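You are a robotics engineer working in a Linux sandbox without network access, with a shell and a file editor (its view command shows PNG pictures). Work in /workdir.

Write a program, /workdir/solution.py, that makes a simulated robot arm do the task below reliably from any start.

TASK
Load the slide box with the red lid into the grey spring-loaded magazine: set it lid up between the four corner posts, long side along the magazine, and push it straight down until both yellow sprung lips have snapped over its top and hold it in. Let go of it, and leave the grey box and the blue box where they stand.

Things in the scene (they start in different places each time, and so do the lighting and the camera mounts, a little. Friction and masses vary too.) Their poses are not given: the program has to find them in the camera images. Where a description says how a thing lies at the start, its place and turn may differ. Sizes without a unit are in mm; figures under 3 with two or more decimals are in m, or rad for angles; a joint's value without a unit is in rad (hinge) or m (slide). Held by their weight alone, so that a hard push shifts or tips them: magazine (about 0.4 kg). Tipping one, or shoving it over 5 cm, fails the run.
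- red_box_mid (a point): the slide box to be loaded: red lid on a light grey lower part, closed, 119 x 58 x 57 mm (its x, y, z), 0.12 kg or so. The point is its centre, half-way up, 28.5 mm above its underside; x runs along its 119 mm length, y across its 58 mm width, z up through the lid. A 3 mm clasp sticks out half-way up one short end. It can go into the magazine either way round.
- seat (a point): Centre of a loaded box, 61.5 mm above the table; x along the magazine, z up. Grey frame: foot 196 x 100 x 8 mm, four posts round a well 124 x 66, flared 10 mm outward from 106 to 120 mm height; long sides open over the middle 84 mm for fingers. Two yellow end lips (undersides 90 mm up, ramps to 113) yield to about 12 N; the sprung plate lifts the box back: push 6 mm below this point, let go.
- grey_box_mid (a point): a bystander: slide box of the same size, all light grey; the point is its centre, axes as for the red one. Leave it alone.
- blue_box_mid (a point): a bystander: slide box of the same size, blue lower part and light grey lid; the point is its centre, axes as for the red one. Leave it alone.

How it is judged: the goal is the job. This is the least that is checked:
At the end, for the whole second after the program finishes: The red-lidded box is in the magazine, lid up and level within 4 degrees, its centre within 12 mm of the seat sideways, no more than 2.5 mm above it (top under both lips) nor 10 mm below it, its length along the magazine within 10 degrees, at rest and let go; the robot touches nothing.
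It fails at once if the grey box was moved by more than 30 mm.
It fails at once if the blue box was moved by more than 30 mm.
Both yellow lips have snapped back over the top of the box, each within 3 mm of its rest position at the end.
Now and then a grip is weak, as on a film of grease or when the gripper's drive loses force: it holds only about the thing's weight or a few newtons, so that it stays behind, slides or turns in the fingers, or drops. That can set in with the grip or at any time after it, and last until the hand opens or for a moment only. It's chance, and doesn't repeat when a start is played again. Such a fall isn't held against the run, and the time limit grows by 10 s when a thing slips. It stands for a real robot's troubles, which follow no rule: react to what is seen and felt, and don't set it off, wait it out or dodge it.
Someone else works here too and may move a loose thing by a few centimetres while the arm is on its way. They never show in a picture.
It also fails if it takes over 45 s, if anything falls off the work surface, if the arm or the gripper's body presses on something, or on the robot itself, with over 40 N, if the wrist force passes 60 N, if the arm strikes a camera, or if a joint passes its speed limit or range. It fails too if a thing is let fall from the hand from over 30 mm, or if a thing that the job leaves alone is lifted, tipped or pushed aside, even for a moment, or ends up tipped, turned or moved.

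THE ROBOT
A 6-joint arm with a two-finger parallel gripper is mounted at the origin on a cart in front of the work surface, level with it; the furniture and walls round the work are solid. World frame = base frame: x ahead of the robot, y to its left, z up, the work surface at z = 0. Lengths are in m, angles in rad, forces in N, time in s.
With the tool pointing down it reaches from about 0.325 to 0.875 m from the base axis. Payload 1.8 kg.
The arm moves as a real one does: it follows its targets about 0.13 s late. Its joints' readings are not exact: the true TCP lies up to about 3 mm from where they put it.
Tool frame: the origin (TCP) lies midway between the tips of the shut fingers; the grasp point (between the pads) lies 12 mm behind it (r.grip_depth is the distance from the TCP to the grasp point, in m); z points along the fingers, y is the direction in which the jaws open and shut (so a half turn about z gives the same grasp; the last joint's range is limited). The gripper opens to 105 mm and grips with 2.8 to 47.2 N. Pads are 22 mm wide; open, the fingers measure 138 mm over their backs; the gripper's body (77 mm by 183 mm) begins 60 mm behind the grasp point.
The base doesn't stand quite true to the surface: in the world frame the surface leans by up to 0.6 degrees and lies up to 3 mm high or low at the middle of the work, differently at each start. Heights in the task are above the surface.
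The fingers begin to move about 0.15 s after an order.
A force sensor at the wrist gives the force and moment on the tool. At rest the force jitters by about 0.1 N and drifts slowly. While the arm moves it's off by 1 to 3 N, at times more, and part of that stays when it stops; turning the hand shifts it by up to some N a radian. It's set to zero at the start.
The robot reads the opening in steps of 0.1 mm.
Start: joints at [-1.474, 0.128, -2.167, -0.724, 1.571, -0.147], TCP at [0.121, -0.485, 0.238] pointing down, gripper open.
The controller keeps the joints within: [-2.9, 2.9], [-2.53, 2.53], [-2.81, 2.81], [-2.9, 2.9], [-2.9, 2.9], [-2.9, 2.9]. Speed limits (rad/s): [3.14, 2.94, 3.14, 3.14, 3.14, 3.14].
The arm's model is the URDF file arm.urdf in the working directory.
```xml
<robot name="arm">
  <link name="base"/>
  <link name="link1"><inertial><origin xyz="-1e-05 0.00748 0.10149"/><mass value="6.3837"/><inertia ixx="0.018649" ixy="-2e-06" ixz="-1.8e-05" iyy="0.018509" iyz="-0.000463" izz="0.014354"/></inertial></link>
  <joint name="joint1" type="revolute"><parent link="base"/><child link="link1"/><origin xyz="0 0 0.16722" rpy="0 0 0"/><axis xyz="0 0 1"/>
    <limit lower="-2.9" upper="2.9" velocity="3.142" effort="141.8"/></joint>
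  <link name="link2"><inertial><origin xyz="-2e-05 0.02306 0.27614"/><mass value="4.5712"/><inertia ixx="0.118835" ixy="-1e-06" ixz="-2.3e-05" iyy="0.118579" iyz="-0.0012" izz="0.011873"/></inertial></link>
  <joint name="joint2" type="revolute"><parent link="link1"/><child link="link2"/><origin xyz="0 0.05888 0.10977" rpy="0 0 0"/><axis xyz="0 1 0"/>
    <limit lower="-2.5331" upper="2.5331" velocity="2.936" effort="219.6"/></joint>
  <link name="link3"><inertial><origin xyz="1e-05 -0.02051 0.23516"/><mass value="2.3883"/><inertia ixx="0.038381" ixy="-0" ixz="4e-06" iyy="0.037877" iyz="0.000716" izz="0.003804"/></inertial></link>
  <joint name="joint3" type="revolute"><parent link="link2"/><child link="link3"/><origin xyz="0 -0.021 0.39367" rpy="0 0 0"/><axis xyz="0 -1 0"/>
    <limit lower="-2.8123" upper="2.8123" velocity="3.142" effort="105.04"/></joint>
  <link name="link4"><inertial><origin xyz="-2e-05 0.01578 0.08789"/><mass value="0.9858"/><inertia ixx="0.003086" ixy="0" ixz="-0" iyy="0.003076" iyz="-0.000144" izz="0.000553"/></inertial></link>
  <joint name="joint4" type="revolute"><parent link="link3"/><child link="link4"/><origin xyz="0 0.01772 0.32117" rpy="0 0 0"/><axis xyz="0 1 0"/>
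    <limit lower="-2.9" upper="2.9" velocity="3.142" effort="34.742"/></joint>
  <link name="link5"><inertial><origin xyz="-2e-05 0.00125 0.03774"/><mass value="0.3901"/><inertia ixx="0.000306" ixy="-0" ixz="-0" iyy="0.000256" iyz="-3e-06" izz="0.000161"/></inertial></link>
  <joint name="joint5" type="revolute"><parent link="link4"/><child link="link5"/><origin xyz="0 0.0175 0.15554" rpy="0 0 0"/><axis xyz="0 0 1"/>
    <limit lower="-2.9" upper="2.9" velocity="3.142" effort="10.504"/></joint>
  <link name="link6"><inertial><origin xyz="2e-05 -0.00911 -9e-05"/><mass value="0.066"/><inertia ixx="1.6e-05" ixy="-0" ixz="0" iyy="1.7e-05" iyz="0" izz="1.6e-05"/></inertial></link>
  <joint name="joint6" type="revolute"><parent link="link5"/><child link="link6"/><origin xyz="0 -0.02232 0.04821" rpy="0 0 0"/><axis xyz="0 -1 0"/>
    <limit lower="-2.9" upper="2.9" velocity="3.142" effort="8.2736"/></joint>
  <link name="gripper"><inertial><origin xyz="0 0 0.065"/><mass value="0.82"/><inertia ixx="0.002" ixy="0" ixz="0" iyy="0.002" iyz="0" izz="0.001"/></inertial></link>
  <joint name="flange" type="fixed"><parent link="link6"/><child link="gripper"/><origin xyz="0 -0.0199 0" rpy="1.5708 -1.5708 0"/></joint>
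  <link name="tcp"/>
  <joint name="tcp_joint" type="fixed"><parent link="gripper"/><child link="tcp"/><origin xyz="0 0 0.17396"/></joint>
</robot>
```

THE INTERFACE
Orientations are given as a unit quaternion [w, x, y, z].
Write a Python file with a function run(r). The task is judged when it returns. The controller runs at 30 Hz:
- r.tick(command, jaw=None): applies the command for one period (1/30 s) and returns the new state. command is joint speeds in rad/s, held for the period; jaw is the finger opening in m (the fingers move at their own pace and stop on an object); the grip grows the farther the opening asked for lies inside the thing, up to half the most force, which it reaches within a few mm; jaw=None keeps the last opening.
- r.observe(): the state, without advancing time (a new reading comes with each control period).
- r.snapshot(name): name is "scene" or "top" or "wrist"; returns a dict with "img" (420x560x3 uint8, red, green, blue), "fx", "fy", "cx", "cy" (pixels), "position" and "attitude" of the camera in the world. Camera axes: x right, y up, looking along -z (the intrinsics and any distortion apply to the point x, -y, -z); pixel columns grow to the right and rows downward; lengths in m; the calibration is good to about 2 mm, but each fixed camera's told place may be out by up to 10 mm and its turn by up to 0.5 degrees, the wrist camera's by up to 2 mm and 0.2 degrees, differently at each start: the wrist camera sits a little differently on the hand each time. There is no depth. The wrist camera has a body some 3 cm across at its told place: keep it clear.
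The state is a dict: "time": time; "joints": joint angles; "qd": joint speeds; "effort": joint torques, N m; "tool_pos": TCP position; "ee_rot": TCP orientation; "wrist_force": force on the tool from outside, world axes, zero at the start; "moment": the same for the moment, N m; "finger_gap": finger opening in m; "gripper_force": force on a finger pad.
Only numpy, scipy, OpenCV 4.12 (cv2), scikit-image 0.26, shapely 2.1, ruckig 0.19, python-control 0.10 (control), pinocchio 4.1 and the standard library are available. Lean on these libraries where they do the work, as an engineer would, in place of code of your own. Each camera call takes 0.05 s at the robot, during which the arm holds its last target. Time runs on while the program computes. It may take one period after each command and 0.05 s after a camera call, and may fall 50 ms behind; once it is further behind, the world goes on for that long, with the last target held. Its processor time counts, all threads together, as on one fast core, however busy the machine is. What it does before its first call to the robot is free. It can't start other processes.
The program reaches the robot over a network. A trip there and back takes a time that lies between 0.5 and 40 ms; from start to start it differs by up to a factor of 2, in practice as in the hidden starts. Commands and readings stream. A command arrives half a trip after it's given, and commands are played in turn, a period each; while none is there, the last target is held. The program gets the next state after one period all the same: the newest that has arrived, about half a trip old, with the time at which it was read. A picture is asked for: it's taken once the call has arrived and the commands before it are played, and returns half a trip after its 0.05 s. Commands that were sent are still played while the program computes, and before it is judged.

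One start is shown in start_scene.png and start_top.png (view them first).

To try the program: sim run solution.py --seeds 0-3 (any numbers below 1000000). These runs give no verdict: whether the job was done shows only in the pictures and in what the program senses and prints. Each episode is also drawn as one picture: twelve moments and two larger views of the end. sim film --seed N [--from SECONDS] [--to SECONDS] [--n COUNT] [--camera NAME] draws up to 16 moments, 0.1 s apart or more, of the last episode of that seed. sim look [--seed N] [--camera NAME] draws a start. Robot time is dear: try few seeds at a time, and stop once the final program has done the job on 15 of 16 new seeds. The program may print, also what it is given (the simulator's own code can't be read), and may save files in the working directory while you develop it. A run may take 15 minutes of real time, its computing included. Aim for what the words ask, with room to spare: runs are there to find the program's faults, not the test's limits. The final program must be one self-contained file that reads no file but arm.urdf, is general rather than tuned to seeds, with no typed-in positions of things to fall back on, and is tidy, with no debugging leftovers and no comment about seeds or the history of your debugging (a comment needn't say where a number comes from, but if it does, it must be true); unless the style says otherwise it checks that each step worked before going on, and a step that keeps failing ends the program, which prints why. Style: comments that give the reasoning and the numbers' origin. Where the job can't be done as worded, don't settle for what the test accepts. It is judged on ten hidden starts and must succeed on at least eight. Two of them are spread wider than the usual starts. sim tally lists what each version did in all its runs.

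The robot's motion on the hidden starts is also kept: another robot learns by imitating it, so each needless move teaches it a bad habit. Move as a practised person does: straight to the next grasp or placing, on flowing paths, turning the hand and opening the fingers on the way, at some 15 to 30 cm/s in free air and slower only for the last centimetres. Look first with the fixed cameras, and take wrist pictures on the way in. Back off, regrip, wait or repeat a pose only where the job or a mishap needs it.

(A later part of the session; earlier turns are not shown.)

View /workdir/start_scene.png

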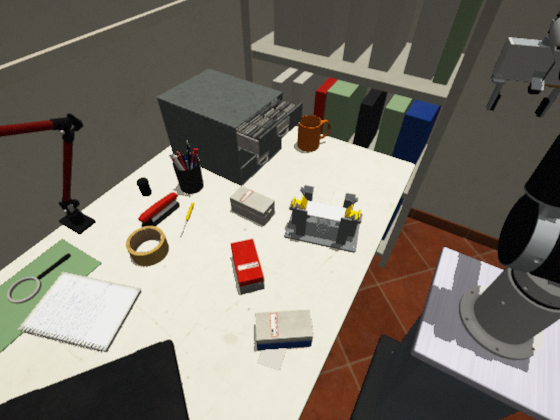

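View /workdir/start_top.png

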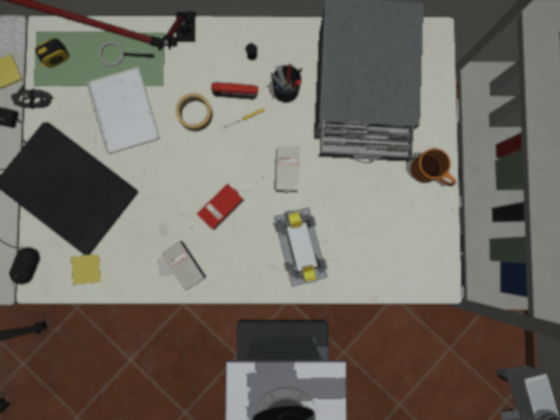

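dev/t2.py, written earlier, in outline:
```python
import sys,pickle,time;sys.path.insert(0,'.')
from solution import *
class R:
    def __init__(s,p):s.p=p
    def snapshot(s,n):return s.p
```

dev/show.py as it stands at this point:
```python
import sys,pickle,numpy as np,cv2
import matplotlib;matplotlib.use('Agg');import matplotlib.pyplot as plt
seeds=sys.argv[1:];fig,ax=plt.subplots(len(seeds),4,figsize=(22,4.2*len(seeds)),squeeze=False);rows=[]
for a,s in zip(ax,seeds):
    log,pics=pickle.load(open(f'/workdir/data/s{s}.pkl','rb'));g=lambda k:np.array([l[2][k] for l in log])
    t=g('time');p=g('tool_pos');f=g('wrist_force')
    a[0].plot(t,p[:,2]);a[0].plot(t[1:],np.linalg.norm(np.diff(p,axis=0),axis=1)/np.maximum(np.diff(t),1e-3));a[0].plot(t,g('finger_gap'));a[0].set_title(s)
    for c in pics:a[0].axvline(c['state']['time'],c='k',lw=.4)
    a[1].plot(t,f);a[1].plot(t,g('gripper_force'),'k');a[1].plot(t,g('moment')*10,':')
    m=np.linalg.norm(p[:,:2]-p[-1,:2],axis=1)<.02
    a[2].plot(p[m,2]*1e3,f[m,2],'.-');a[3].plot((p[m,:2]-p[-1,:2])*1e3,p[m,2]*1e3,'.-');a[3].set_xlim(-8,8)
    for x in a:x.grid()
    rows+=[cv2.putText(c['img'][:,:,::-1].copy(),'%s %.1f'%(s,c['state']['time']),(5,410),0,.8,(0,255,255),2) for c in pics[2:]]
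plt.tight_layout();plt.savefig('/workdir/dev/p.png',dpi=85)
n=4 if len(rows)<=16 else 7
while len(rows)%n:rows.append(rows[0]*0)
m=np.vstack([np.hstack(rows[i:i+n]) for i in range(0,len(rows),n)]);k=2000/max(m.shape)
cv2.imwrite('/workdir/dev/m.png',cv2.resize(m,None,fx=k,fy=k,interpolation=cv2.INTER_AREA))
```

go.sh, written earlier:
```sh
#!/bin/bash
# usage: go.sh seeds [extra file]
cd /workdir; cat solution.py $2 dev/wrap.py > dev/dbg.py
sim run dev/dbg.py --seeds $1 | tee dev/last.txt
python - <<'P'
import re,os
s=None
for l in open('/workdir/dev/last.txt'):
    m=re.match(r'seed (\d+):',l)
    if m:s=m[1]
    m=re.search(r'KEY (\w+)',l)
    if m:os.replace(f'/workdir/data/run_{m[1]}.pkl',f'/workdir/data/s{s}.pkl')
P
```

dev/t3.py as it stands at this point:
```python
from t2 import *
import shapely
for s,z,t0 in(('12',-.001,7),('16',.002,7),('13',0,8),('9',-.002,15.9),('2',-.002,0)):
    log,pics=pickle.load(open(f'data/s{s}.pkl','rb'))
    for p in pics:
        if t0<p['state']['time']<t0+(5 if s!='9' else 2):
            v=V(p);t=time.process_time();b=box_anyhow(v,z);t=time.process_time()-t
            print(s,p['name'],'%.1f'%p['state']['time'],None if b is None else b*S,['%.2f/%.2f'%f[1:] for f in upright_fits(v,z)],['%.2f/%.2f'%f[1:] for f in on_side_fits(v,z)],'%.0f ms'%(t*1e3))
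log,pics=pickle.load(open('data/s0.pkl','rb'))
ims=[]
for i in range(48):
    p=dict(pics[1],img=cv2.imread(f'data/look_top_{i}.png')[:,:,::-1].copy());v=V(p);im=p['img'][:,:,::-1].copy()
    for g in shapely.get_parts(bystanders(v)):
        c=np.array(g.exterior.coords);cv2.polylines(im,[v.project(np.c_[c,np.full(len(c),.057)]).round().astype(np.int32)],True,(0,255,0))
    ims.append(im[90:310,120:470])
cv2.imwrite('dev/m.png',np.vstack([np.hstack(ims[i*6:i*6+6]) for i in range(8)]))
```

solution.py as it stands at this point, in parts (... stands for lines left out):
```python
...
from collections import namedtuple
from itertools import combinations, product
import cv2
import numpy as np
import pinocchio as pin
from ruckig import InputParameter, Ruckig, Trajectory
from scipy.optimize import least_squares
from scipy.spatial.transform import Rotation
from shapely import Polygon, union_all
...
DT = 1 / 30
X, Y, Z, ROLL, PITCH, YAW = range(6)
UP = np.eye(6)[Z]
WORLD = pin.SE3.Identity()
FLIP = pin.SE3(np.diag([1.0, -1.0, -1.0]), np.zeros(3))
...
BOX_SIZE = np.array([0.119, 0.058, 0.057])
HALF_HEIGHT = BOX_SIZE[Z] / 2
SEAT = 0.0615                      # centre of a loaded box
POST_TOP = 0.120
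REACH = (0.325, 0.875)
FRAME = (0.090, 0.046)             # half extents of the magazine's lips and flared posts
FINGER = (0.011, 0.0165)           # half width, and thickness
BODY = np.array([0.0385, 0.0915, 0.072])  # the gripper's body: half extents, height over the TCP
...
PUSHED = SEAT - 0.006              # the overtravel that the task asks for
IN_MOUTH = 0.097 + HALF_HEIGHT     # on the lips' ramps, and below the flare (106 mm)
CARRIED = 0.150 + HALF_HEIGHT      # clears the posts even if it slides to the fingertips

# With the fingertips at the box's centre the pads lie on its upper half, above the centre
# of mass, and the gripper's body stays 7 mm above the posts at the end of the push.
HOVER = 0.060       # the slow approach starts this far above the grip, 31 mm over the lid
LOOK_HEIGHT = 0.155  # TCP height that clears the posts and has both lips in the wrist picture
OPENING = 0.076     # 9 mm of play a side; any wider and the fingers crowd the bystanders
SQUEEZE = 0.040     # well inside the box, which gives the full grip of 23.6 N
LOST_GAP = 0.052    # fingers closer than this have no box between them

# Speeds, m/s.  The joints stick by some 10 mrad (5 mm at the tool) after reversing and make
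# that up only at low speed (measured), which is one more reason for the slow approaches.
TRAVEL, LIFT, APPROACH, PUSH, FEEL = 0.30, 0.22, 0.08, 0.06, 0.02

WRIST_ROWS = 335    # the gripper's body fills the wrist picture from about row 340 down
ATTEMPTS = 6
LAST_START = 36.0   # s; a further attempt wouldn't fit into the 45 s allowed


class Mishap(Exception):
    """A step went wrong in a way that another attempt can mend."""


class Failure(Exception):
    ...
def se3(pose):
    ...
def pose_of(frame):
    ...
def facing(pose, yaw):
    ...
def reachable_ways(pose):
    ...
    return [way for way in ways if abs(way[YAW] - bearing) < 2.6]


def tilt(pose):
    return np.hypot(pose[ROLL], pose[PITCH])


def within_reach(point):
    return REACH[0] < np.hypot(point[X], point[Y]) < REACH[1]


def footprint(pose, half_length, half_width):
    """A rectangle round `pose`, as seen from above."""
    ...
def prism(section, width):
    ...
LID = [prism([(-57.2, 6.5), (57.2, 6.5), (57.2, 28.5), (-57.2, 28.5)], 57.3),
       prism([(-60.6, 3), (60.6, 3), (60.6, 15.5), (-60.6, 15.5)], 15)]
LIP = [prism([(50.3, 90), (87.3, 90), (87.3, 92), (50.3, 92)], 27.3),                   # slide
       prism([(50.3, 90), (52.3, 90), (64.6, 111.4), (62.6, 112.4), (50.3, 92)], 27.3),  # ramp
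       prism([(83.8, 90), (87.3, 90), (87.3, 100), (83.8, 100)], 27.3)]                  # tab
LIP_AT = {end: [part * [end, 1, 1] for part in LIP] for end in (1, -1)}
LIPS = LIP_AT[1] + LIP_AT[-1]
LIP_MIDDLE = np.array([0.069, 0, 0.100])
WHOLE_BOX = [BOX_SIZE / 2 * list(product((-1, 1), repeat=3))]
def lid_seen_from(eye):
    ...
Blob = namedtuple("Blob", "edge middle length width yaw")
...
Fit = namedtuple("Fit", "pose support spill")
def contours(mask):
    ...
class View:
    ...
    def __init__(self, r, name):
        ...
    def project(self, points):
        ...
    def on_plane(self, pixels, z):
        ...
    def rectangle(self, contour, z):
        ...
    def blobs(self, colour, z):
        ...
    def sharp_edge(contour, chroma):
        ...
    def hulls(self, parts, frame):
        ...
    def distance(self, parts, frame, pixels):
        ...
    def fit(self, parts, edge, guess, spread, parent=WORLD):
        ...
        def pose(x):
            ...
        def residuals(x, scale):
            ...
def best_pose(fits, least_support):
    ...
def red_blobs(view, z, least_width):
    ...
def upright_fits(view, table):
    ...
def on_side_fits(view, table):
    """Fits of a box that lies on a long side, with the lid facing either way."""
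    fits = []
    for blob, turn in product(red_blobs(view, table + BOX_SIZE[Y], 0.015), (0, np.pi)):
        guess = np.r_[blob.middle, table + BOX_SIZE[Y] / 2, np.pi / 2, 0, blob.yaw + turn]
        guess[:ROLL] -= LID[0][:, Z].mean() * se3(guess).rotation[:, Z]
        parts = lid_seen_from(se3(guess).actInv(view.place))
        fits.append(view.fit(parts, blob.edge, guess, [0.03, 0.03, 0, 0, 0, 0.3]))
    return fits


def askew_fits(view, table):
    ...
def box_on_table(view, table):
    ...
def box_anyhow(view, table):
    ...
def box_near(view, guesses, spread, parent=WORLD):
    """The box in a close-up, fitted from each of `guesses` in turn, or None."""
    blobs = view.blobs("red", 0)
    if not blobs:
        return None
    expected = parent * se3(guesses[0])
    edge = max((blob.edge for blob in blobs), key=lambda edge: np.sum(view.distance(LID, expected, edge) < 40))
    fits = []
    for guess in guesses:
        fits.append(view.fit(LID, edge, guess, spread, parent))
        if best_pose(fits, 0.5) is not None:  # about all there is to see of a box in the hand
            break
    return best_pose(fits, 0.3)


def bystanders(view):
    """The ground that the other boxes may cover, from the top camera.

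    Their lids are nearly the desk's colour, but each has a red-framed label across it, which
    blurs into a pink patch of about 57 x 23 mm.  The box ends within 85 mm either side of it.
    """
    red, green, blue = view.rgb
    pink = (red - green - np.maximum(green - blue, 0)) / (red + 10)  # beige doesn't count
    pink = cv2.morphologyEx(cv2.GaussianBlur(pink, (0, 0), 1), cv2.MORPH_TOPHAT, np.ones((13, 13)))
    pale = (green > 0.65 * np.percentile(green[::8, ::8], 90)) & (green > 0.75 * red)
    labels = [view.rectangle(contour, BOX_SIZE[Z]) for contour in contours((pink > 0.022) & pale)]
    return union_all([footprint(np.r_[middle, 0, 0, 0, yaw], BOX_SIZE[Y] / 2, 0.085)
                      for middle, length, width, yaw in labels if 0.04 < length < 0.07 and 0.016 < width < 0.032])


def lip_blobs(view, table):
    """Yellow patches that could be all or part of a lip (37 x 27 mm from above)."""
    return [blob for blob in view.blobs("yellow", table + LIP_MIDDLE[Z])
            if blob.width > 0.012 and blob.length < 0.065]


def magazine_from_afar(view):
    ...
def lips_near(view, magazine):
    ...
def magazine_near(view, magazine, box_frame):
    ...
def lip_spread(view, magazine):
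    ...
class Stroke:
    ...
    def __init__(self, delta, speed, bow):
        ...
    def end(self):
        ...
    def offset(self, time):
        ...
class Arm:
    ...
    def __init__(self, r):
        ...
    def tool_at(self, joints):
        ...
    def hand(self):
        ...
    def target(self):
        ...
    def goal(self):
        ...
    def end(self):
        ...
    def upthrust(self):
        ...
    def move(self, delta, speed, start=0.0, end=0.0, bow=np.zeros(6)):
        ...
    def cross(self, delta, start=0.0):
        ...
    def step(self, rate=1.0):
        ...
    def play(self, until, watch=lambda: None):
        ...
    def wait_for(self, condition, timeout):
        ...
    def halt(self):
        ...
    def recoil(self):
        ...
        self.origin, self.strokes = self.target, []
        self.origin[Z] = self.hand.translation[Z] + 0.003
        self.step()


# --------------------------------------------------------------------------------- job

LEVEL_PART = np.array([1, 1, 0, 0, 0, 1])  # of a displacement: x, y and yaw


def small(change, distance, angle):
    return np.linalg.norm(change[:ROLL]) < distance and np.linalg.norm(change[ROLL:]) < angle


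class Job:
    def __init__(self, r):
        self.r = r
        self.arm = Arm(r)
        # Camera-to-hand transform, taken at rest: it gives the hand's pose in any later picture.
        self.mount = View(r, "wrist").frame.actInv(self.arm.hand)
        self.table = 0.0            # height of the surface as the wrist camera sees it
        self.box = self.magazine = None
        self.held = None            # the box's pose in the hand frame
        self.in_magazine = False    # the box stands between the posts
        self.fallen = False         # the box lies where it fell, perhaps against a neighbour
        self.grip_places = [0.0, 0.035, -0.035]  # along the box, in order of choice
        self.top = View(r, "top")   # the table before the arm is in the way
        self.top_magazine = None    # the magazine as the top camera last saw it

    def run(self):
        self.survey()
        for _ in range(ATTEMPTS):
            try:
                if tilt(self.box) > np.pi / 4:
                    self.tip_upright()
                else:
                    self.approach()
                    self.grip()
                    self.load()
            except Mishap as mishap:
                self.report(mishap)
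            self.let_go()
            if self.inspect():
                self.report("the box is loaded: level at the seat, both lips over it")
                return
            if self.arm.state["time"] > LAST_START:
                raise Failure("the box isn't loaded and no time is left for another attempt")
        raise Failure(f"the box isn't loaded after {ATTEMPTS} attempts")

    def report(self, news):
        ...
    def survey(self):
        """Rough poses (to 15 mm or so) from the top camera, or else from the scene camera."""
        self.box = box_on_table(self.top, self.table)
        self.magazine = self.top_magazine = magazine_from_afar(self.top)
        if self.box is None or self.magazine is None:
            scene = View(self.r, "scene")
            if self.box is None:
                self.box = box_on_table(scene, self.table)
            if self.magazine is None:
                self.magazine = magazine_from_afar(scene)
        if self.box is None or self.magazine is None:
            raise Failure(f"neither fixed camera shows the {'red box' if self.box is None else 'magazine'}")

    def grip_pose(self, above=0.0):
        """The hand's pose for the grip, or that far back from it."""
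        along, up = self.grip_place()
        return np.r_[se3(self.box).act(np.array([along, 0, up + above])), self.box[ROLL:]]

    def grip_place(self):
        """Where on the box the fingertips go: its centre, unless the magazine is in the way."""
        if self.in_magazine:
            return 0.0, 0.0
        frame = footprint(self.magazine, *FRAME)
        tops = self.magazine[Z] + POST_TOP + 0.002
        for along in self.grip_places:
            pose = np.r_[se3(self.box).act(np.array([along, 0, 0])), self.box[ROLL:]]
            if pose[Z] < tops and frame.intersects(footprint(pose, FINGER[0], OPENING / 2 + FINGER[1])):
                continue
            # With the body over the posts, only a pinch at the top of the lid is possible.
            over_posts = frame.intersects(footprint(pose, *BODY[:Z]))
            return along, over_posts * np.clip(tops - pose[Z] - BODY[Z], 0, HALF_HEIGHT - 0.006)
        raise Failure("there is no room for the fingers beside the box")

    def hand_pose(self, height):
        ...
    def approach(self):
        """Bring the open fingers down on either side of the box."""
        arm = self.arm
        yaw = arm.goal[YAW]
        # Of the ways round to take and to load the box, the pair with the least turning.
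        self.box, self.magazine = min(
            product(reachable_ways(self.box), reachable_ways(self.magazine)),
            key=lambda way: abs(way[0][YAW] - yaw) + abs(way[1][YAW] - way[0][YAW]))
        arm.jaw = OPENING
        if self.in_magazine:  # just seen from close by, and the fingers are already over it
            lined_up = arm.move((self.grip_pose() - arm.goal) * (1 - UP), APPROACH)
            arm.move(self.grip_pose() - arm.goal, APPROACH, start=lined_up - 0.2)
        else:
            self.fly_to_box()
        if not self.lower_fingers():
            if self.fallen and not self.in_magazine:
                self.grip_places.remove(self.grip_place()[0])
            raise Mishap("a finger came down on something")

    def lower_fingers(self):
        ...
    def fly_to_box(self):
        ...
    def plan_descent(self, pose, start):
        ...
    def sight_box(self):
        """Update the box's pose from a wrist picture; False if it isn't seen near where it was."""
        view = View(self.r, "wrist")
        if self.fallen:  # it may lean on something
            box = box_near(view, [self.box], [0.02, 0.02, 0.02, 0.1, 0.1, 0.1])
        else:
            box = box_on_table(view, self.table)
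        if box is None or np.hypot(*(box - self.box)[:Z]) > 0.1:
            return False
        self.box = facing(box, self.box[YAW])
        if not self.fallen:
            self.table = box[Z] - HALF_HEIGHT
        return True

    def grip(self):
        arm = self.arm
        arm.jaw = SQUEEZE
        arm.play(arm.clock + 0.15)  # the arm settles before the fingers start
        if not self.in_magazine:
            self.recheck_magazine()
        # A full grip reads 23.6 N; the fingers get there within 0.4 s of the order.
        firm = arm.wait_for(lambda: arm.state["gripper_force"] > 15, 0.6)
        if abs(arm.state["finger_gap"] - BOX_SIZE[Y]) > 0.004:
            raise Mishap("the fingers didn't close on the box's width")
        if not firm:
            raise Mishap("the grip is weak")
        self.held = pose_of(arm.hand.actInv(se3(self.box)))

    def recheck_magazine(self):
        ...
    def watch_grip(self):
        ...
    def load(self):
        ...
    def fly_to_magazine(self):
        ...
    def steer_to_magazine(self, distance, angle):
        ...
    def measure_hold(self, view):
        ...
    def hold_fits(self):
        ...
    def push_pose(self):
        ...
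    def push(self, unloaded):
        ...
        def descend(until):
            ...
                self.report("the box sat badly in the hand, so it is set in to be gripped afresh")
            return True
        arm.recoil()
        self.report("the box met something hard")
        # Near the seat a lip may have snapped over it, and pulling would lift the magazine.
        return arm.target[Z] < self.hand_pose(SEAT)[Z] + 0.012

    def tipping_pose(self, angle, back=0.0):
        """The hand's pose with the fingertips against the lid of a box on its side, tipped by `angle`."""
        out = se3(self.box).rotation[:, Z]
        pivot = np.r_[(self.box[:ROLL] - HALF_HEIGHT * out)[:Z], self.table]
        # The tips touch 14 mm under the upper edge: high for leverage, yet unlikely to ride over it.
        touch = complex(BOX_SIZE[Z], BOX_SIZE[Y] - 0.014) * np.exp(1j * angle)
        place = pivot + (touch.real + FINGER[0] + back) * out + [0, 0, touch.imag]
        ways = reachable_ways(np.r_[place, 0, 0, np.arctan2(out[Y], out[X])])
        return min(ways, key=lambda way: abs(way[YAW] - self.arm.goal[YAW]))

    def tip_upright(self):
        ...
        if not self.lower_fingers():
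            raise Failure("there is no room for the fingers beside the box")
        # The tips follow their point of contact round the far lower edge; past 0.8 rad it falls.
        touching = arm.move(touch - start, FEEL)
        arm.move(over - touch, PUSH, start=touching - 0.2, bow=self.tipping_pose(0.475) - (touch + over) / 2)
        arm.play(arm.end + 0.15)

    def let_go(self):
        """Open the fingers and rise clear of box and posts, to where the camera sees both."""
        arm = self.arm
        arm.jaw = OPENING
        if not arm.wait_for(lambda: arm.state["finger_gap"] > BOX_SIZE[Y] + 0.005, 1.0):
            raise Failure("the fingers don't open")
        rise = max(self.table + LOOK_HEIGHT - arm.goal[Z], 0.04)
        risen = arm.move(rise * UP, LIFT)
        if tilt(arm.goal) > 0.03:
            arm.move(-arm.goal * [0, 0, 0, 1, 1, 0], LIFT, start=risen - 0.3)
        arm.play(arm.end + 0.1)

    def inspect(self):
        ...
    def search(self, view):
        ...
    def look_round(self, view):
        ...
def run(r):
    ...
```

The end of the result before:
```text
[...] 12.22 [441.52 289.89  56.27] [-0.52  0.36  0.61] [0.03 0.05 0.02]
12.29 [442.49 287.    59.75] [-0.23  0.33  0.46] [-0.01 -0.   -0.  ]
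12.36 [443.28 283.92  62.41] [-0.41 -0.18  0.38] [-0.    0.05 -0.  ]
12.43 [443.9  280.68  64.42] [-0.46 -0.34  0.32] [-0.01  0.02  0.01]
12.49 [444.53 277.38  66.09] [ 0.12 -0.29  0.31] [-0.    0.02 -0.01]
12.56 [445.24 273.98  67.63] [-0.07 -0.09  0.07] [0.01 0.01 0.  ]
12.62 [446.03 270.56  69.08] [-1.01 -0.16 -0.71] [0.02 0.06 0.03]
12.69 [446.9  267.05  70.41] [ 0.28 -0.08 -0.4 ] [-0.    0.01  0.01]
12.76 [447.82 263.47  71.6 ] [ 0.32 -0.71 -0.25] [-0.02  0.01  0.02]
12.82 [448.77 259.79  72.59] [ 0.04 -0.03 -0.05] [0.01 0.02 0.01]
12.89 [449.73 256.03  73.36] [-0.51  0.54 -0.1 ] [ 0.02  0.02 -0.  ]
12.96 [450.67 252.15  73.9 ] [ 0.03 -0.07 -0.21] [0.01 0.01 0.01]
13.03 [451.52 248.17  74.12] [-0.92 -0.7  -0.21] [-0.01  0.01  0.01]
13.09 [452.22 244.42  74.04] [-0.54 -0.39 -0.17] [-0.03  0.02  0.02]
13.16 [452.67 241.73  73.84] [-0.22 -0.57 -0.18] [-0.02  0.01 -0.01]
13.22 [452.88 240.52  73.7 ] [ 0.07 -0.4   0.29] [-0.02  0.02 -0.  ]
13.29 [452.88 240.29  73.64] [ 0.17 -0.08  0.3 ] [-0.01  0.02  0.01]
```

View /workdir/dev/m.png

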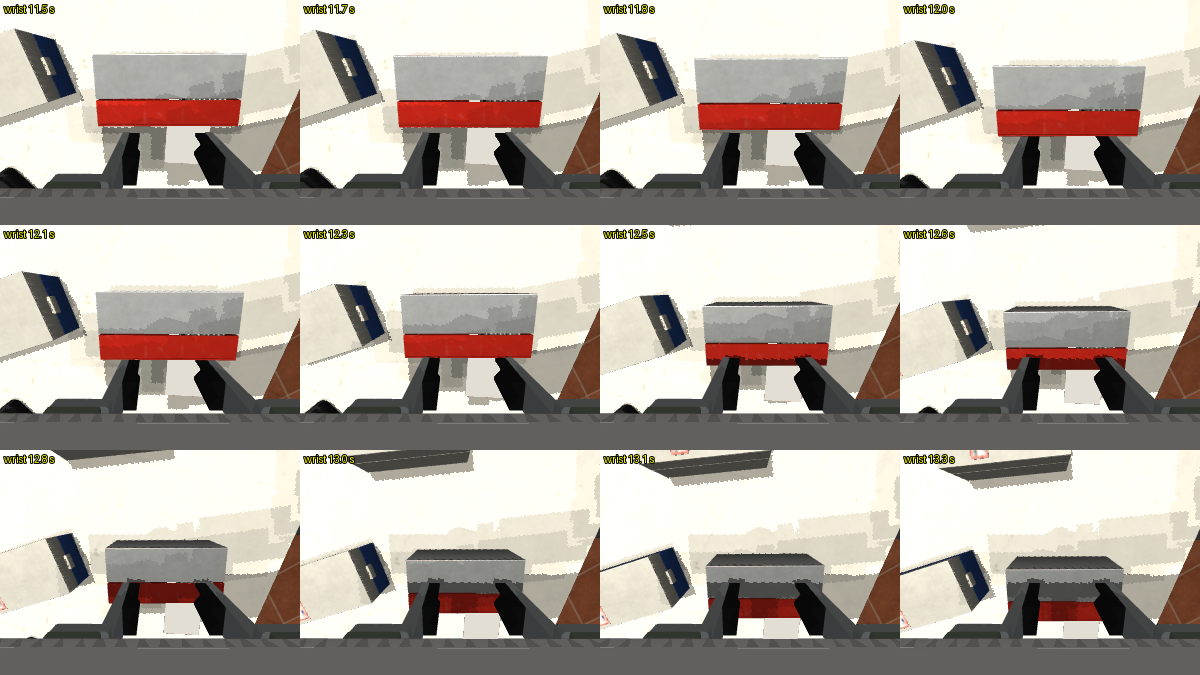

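```bash
cd /workdir; python - <<'E'
s=open('solution.py').read()
def rep(a,b):
    global s
    assert s.count(a)==1,a
    s=s.replace(a,b)
def between(a,b,new):
    global s
    i=s.index(a);j=s.index(b,i);s=s[:i]+new+s[j:]
rep('''def within_reach(point):''','''def on_side(box):
    return tilt(box) > np.pi / 4


def within_reach(point):''')
between('''        parts = lid_seen_from(se3(guess)''','''    return fits''','''        eye = se3(guess).actInv(view.place)
        # Seen edge-on, the lid doesn't show which way it faces.
        if abs(eye[Z] - LID[0][:, Z].mean()) > 0.011 + 0.1 * np.linalg.norm(eye):
            fits.append(view.fit(lid_seen_from(eye), blob.edge, guess, [0.03, 0.03, 0, 0, 0, 0.3]))
''')
rep('''    fits = []
    for guess in guesses:
        fits.append(view.fit(LID, edge, guess, spread, parent))''','''    parts = lid_seen_from(expected.actInv(view.place))
    fits = []
    for guess in guesses:
        fits.append(view.fit(parts, edge, guess, spread, parent))''')
between('def bystanders(view):','def lip_blobs(','''def bare_desk(view, red_box, magazine):
    """Mask of the free desk in the top camera's picture, counting the red box's place as free."""
    red, green, blue = view.rgb
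    light = np.percentile(green[::8, ::8], 90)  # the desk is the largest pale thing in view
    pale = (np.minimum(green, blue) > 0.75 * red) & (red > 0.85 * green)
    bare = np.uint8(pale & (green > 0.5 * light))

    def paint(pose, half_length, half_width, value):
        corners = np.array(footprint(pose, half_length, half_width).exterior.coords)
        pixels = view.project(np.c_[corners, np.full(len(corners), HALF_HEIGHT)])
        cv2.fillConvexPoly(bare, np.int32(pixels.round()), value)

    paint(red_box, *(BOX_SIZE[:Z] / 2 + 0.02), 1)
    paint(magazine, *(np.array(FRAME) + 0.01), 0)
    # The other boxes' lids are nearly the desk's colour, but each has a red-framed label across
    # it, which blurs into a pink patch of about 57 x 23 mm.  The box ends within 85 mm of it.
    pink = (red - green - np.maximum(green - blue, 0)) / (red + 10)  # beige doesn't count
    pink = cv2.morphologyEx(cv2.GaussianBlur(pink, (0, 0), 1), cv2.MORPH_TOPHAT, np.ones((13, 13)))
    for contour in contours((pink > 0.022) & pale & (green > 0.65 * light)):
        middle, length, width, yaw = view.rectangle(contour, BOX_SIZE[Z])
        if 0.04 < length < 0.07 and 0.016 < width < 0.032:
            paint(np.r_[middle, 0, 0, 0, yaw], BOX_SIZE[Y] / 2, 0.085, 0)
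    return cv2.erode(bare, np.ones((11, 11)), borderValue=0)  # 13 mm, for the camera's error


''')
rep('''                if tilt(self.box) > np.pi / 4:
                    self.tip_upright()
                else:
                    self.approach()
                    self.grip()
                    self.load()
''','''                self.approach()
                self.grip()
                if on_side(self.box):
                    self.turn_upright()
                else:
                    self.load()
''')
between('    def grip_pose(self','    def grip_place(','''    def stance(self, along=0.0, up=0.0):
        """A hand pose square to the box's upper face, that far from its centre."""
        square = self.box * [1, 1, 1, 0, 0, 1] if on_side(self.box) else self.box
        return np.r_[se3(square).act(np.array([along, 0, up])), square[ROLL:]]

    def grip_pose(self, above=0.0):
        """The hand's pose for the grip, or that far back from it."""
        along, up = self.grip_place()
        return self.stance(along, up + above)

''')
rep('''            pose = np.r_[se3(self.box).act(np.array([along, 0, 0])), self.box[ROLL:]]
''','''            pose = self.stance(along)
''')
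rep('''            return along, over_posts * np.clip(tops - pose[Z] - BODY[Z], 0, HALF_HEIGHT - 0.006)
''','''            up = over_posts * np.clip(tops - pose[Z] - BODY[Z], 0, HALF_HEIGHT - 0.006)
            # A box to be turned is pinched high, so that the lower finger stays off the table.
            return along, max(up, 0.015 * on_side(self.box))
''')
rep('''        if self.fallen:  # it may lean on something
''','''        if on_side(self.box):
            box = box_near(view, [self.box], [0.02, 0.02, 0, 0, 0, 0.1])
        elif self.fallen:  # it may lean on something
''')
between('    def tipping_pose(','    def let_go(','''    def turn_upright(self):
        """Roll a box gripped on its side past its point of balance, and let it settle lid up.

        The hand holds it by lid and underside, so it can't make the whole quarter turn: its
        body would meet the table.
        """
        arm = self.arm
        self.report("the box lies on its side; turning it upright")
        release = self.turning_site()
        lifted = arm.move((self.table + CARRIED - arm.goal[Z]) * UP, LIFT)
        way = release - arm.goal
        arrival = arm.cross(way * LEVEL_PART, start=lifted - 0.3)
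        turned = arm.move(way * TILT_PART, LIFT, start=lifted - 0.3, end=arrival)
        above = arm.move((way[Z] + 0.02) * UP, LIFT, start=turned - 0.2)
        arm.move(-0.02 * UP, FEEL, start=above - 0.2)
        arm.play(above, self.watch_grip)
        self.lower_fingers()  # a touch is as good as arriving: the box's edge is on the table
        self.open_fingers()
        # The box now leans on the lower finger, which is drawn out from under it.
        arm.play(arm.move(np.r_[0.05 * se3(release).rotation[:, Z], 0, 0, 0], APPROACH))
        self.box = self.stance() * (1 - TILT_PART)

    def turning_site(self):
        """The hand's pose for letting go of the rolled box, at the nearest place with room for it."""
        # It balances at 0.79 rad; at 0.93 the gripper's body is still 20 mm off the table.
        roll = np.sign(self.box[ROLL]) * (np.pi / 2 - 0.93)
        height = self.table + 0.003 + BOX_SIZE[1:] / 2 @ np.abs([np.sin(roll), np.cos(roll)])
        rolled = np.r_[self.box[:Z], height, roll, 0, self.box[YAW]]
        release = facing(pose_of(se3(rolled) * se3(self.held).inverse()), self.arm.goal[YAW])
        # The box and the leaning hand need a strip of desk 130 mm wide, out to under the wrist.
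        strip = np.array(list(product(np.linspace(-0.065, 0.065, 7), np.linspace(-0.05, 0.19, 13))))
        strip[:, Y] *= -np.sign(release[ROLL])
        bare = bare_desk(self.top, self.top_box, self.magazine)
        steps = np.linspace(-0.24, 0.24, 17)
        changes = np.array(list(product(steps, steps, [0], [0], [0], np.linspace(-2.8, 2.8, 15))))
        for change in sorted(changes, key=lambda c: np.hypot(c[X], c[Y]) + 0.08 * abs(c[YAW])):
            site = release + change
            points = strip @ pin.rpy.rpyToMatrix(0, 0, site[YAW])[:, :Z].T + [*site[:Z], 0]
            radii = np.hypot(points[:, X], points[:, Y])
            if radii.min() < 0.36 or radii.max() > 0.8 or abs(site[YAW] - np.arctan2(site[Y], site[X])) > 2.2:
                continue
            columns, rows = np.int32(self.top.project(points)).T
            if bare[rows.clip(0, bare.shape[0] - 1), columns.clip(0, bare.shape[1] - 1)].all():
                return site
        raise Failure("there is no room to turn the box upright")

    def open_fingers(self):
        self.arm.jaw = OPENING
        if not self.arm.wait_for(lambda: self.arm.state["finger_gap"] > BOX_SIZE[Y] + 0.005, 1.0):
            raise Failure("the fingers don't open")

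''')
rep('''        self.box = self.stance() * (1 - TILT_PART)
''','''        self.box = release * LEVEL_PART  # about where to look for it
''')
rep('''        arm.jaw = OPENING
        if not arm.wait_for(lambda: arm.state["finger_gap"] > BOX_SIZE[Y] + 0.005, 1.0):
            raise Failure("the fingers don't open")
        rise''','''        self.open_fingers()
        rise''')
rep("arm.move(-arm.goal * [0, 0, 0, 1, 1, 0], LIFT","arm.move(-arm.goal * TILT_PART, LIFT")
rep('''LEVEL_PART = np.array([1, 1, 0, 0, 0, 1])  # of a displacement: x, y and yaw
''','''LEVEL_PART = np.array([1, 1, 0, 0, 0, 1])  # of a displacement: x, y and yaw
TILT_PART = np.array([0, 0, 0, 1, 1, 0])
''')
rep('''        self.top_magazine = None    # the magazine as the top camera last saw it
''','''        self.top_box = None         # the box's place in that picture
        self.top_magazine = None    # the magazine as the top camera last saw it
''')
rep('''            raise Failure(f"neither fixed camera shows the {'red box' if self.box is None else 'magazine'}")
''','''            raise Failure(f"neither fixed camera shows the {'red box' if self.box is None else 'magazine'}")
        self.top_box = self.box
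''')
rep("LAST_START = 36.0","LAST_START = 34.0")
rep('''        self.held = pose_of(arm.hand.actInv(se3(self.box)))
''','''        self.held = pose_of(arm.hand.actInv(se3(self.box)))
        self.grip_places = list(GRIP_PLACES)
''')
rep('''        self.grip_places = [0.0, 0.035, -0.035]  # along the box, in order of choice
''','''        self.grip_places = list(GRIP_PLACES)  # those where no finger has met anything
''')
rep('''LOST_GAP = ''','''GRIP_PLACES = (0.0, 0.035, -0.035)  # along the box, in order of choice
LOST_GAP = ''')
open('solution.py','w').write(s)
E
cat > dev/t4.py <<'E'
from t2 import *
log,pics=pickle.load(open('data/s0.pkl','rb'))
class A: pass
ims=[];n=0
for i in range(48):
    p=dict(pics[1],img=cv2.imread(f'data/look_top_{i}.png')[:,:,::-1].copy());v=V(p);im=p['img'][:,:,::-1].copy()
    j=Job.__new__(Job);j.top=v;j.top_box=box_on_table(v,0);j.magazine=magazine_from_afar(v);j.table=0
    j.box=np.r_[(j.top_box*.7+j.magazine*.3)[:2],.029,np.pi/2*(-1)**i,0,-.3];j.arm=A();j.arm.goal=j.stance(0,.015);j.held=pose_of(se3(j.arm.goal).actInv(se3(j.box)))
    b=bare_desk(v,j.top_box,j.magazine);im[b==0]//=2;t=time.process_time()
    try:
        s=j.turning_site();P=np.array([se3(s).act(np.array([0,0,k])) for k in(0,.22)]);P[:,2]=0;q=v.project(P).astype(int);cv2.arrowedLine(im,tuple(q[0]),tuple(q[1]),(0,255,0),2)
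    except Failure: s=None;n+=1
    if i<4 or s is None:print(i,None if s is None else s*S,time.process_time()-t)
    ims.append(im[90:310,120:470])
cv2.imwrite('dev/m.png',np.vstack([np.hstack(ims[i*6:i*6+6]) for i in range(8)]));print(n)
E
OMP_NUM_THREADS=1 python dev/t4.py
```

View /workdir/dev/m.png

```text
0 [572.3 282.3  52.2 -53.3   0.   51.6] 0.021459035000000015
1 [472.3 321.2  52.2  53.3   0.  -17.2] 0.013638138000000022
2 None 0.09378609900000001
3 [648.2  11.1  52.2  53.3   0.  -17.2] 0.012044203000000087
8 None 0.134531446
40 None 0.11508378900000071
3
```

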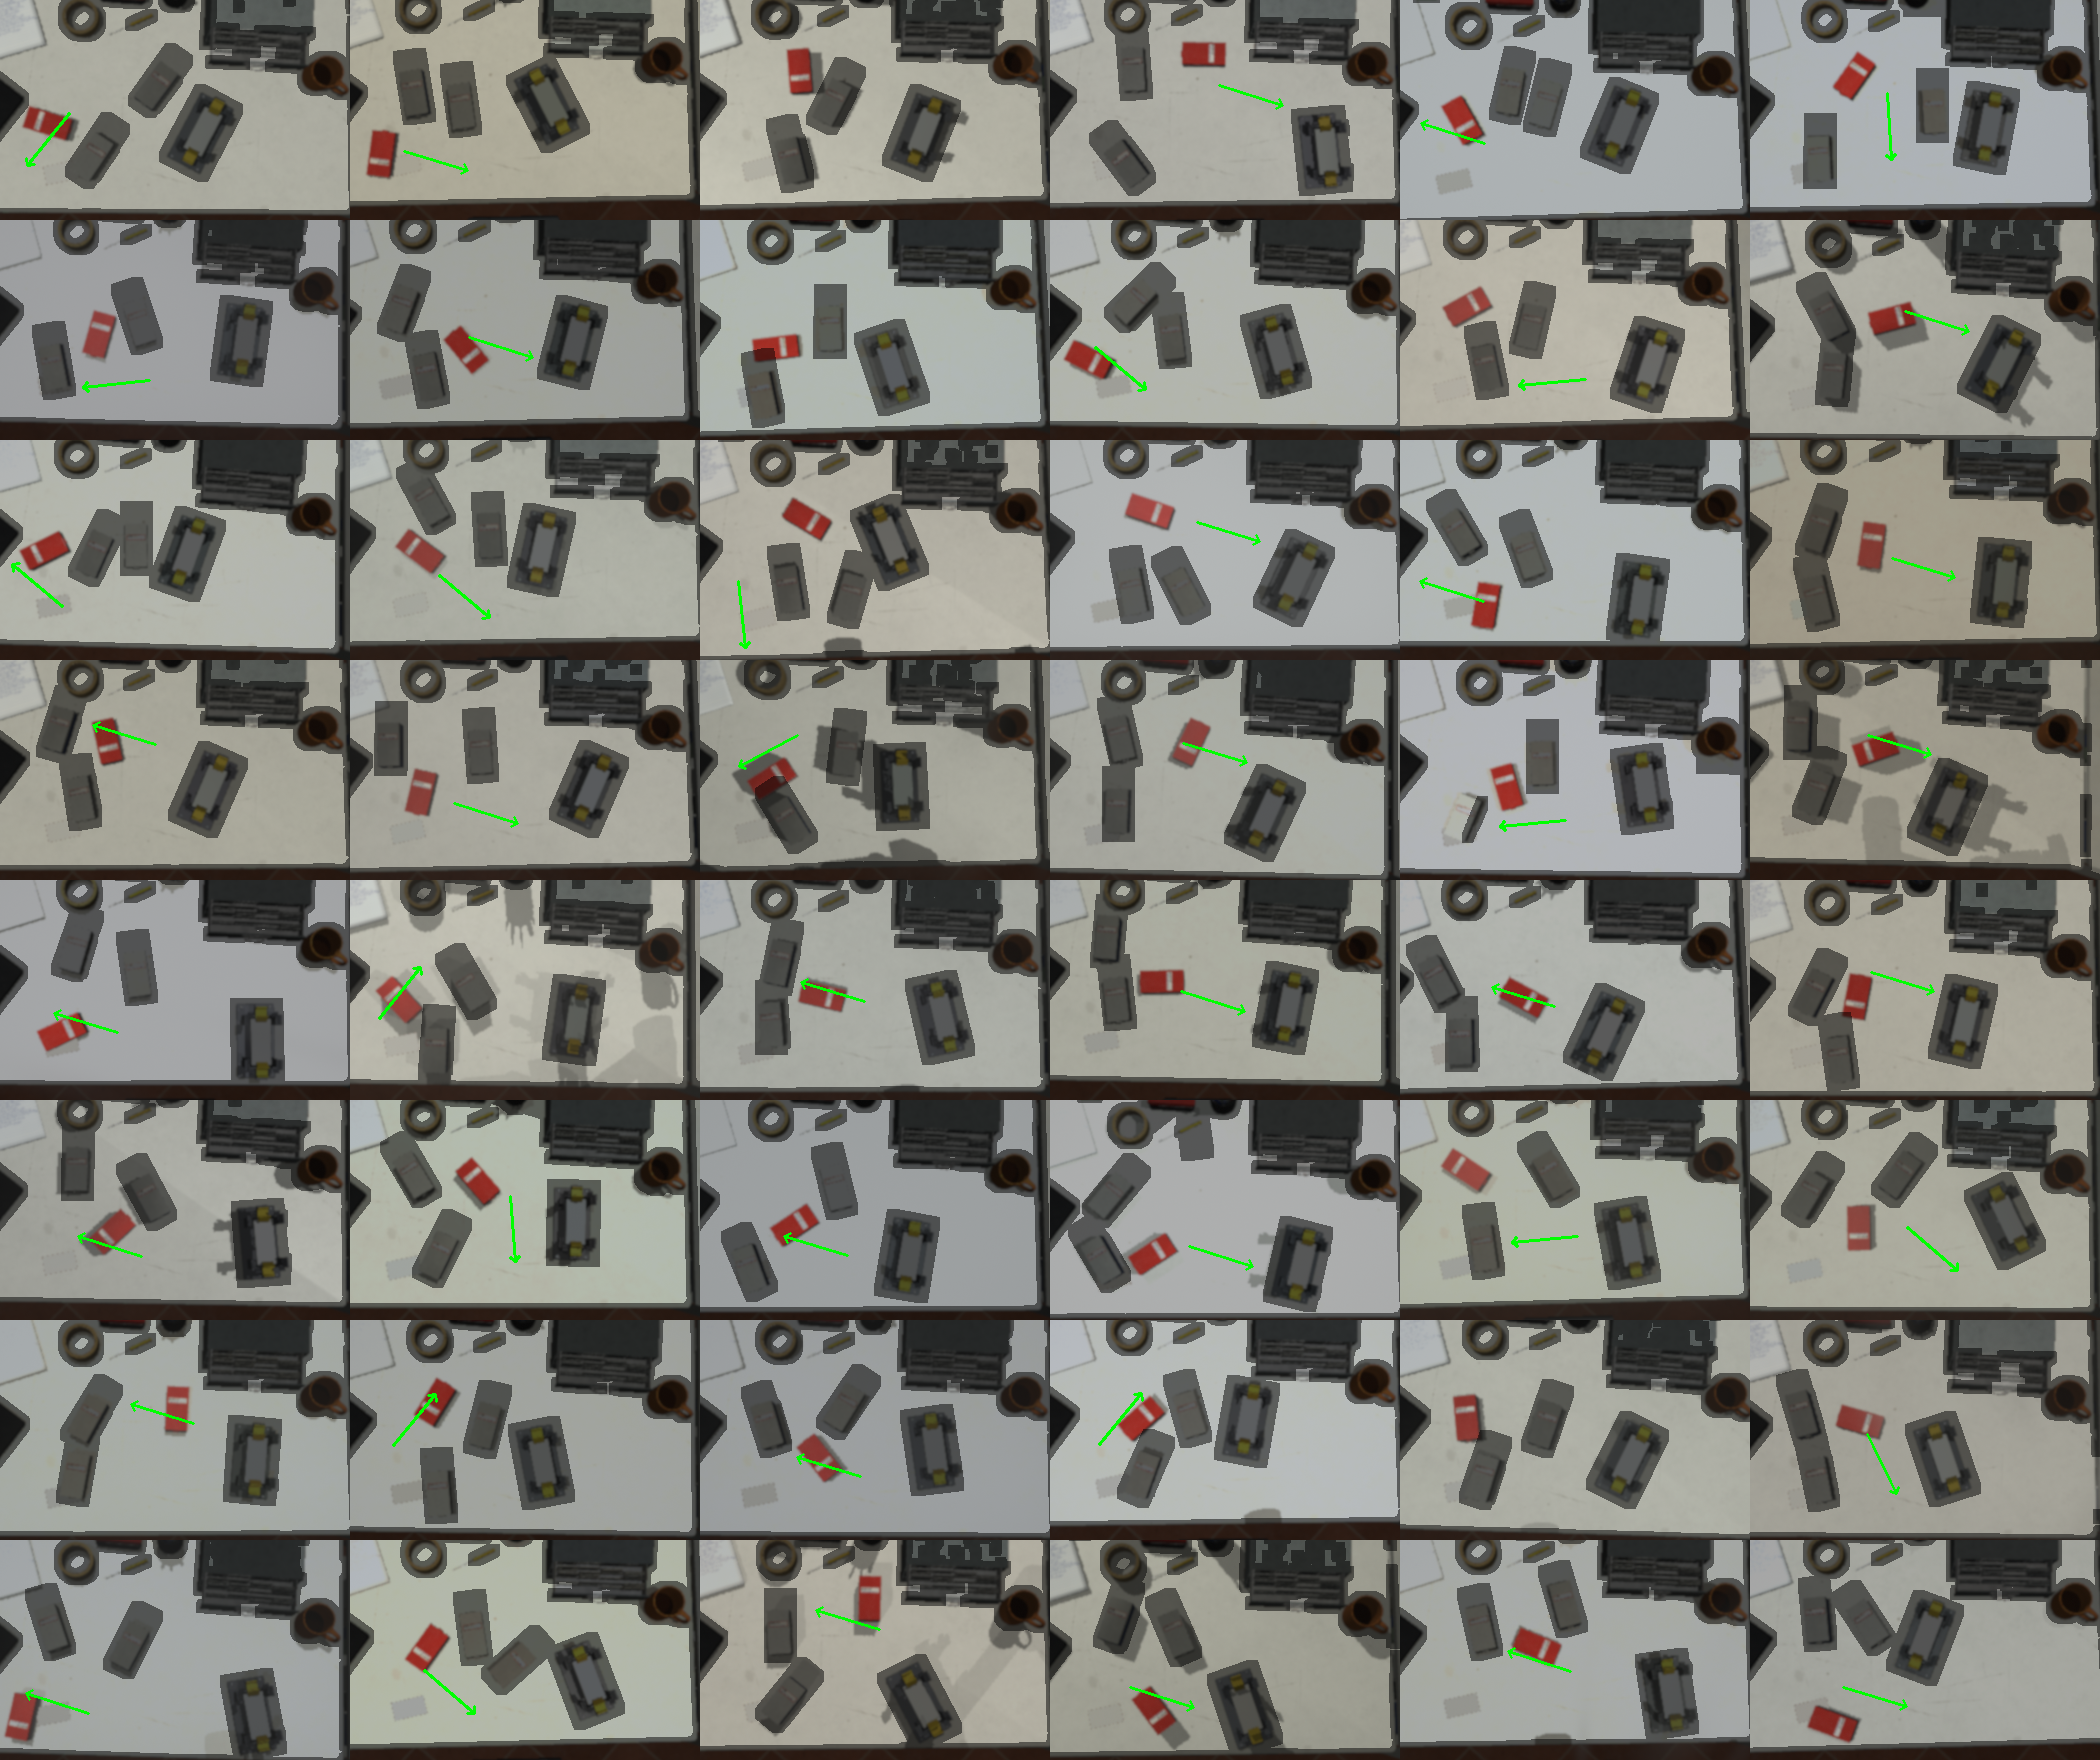

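```bash
cd /workdir; (cat dev/med_drop.py; echo DELAY=0.75) > dev/x.py; dev/go.sh 16 dev/x.py; (cat dev/med_drop.py; echo DELAY=1.0) > dev/x.py; dev/go.sh 12 dev/x.py;  python dev/show.py 16 12
```

View /workdir/dev/m.png

```text
seed 16: ran (37.83 s)
  peaks (forces smoothed over 0.04 s; joint_speed as a share of its limit): {'wrist_N': 10.06, 'joint_speed': 0.45}; upsets: ['red_box was moved 20 mm at 2.8 s']
  printed:
      0.00 box_on_table [408.7 219.   28.5   0.    0.  170.4] 0.89/0.00
      0.00 magazine_from_afar [ 422.9 -182.7    0.     0.     0.   171.2] 0.85/0.00
      2.90 box_on_table [429.4 225.6  27.4   0.    0.  171.3] 0.91/0.00
      3.64 box_on_table [430.7 223.2  30.4   0.    0.  171.5] 0.81/0.00
      4.62 magazine_from_afar [ 422.9 -182.7    0.     0.     0.   171.2] 0.85/0.00
    6.2 s: the box slipped out of the fingers
      7.37 box_anyhow [445.4 261.3  30.9  90.    0.  194.7] 0.43/0.00 0.85/0.00
      8.28 box_near [446.1 259.5  30.9 -90.    0.   14.9] 0.97/0.00
      9.03 box_near [444.5 258.1  30.9 -90.    0.   15.2] 0.90/0.00
      10.70 magazine_from_afar [ 422.9 -182.7    0.     0.     0.   171.2] 0.86/0.00
    10.9 s: the box lies on its side; turning it upright
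      17.44 box_anyhow [405.2 387.7  30.9  90.    0.  196. ] 0.46/0.00 0.86/0.00
      18.69 box_near [406.3 387.8  30.9 -90.    0.   16.2] 0.97/0.00
      20.37 magazine_from_afar [ 422.8 -182.7    0.     0.     0.   171.3] 0.86/0.00
    20.6 s: the box lies on its side; turning it upright
      27.12 box_anyhow [412.2 360.8  28.9   0.    0.   16.9] 0.89/0.00
      28.06 box_near [412.8 359.6  29.3  -2.3   0.4  16.9] 0.76/0.00
      29.70 magazine_from_afar [ 422.8 -182.8    0.     0.     0.   171.2] 0.86/0.00
      32.25 box_near [ 0.2 -0.5  1.4  0.   1.2 -0. ] 0.57/0.00
      32.25 box_near [ 0.4 -0.5  0.8  0.   0.  -0. ] 0.57/0.00
      32.36 magazine_near [ 426.8 -172.7    2.6    0.     0.    -7.7] 0.49/0.00
      32.83 box_near [ 0.2 -0.4  1.3  0.   1.  -0. ] 0.57/0.00
      32.83 box_near [ 0.4 -0.4  0.8  0.   0.  -0. ] 0.57/0.00
      32.93 magazine_near [ 426.8 -171.9    4.     0.     0.    -8.2] 0.33/0.00
      36.43 box_near [ 428.5 -171.2   65.3   -0.6   -0.7   -8.2] 0.81/0.00
      36.43 lip_spread 0.3 0.52/0.00 0.95/0.00
    36.4 s: the box is loaded: level at the seat, both lips over it
    KEY c8f094d3
seed 16 drawn, picture: /workdir/pics/film_19_16.png
1 run
seed 12: ran (39.63 s, 0.11 s of it while the program computed)
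  peaks (forces smoothed over 0.04 s; joint_speed as a share of its limit): {'wrist_N': 2.87, 'joint_speed': 0.75}
  printed:
      0.00 box_on_table [558.4 329.3  28.5   0.    0.  118.7] 0.80/0.00
      0.00 magazine_from_afar [559.6 -48.6   0.    0.    0.  161.3] 0.80/0.00
      3.44 box_on_table [552.4 323.7  25.7   0.    0.  119.2] 0.89/0.00
      4.17 box_on_table [553.8 322.2  27.4   0.    0.  119.1] 0.93/0.00
      5.14 magazine_from_afar [559.4 -48.5   0.    0.    0.  161.3] 0.78/0.00
    7.0 s: the box slipped out of the fingers
      8.11 box_anyhow [481.3 126.2  27.9  90.    0.   14.8] 0.71/0.00 0.45/0.37
      9.64 box_near [482.7 125.6  27.9  90.    0.   15.2] 0.89/0.03
      11.31 magazine_from_afar [559.4 -48.5   0.    0.    0.  161.3] 0.80/0.00
    11.5 s: the box lies on its side; turning it upright
      18.01 box_anyhow None 0.41/0.04 0.63/0.11
      18.01 box_anyhow None 
      18.01 box_anyhow None 
      19.17 box_anyhow [384.3 177.6  27.9  90.    0.  353. ] 0.52/0.03 0.93/0.01
      20.23 box_near [384.7 177.1  27.9  90.    0.   -6.9] 0.84/0.00
      21.90 magazine_from_afar [559.6 -48.6   0.    0.    0.  161.3] 0.79/0.00
    22.1 s: the box lies on its side; turning it upright
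      28.60 box_anyhow [391.1 232.4  27.9  90.    0.  330.8] 0.42/0.03 0.74/0.00
      29.83 box_near [391.1 233.2  27.9  90.    0.  -29.4] 0.87/0.00
      31.50 magazine_from_afar [559.4 -48.5   0.    0.    0.  161.3] 0.80/0.00
    31.7 s: the box lies on its side; turning it upright
      38.20 box_anyhow [392.1 192.1  27.9  90.    0.   -6. ] 0.71/0.00 0.40/0.04
    38.2 s: stopped: the box isn't loaded and no time is left for another attempt
    KEY 8817fd60
seed 12 drawn, picture: /workdir/pics/film_20_12.png
1 run
```

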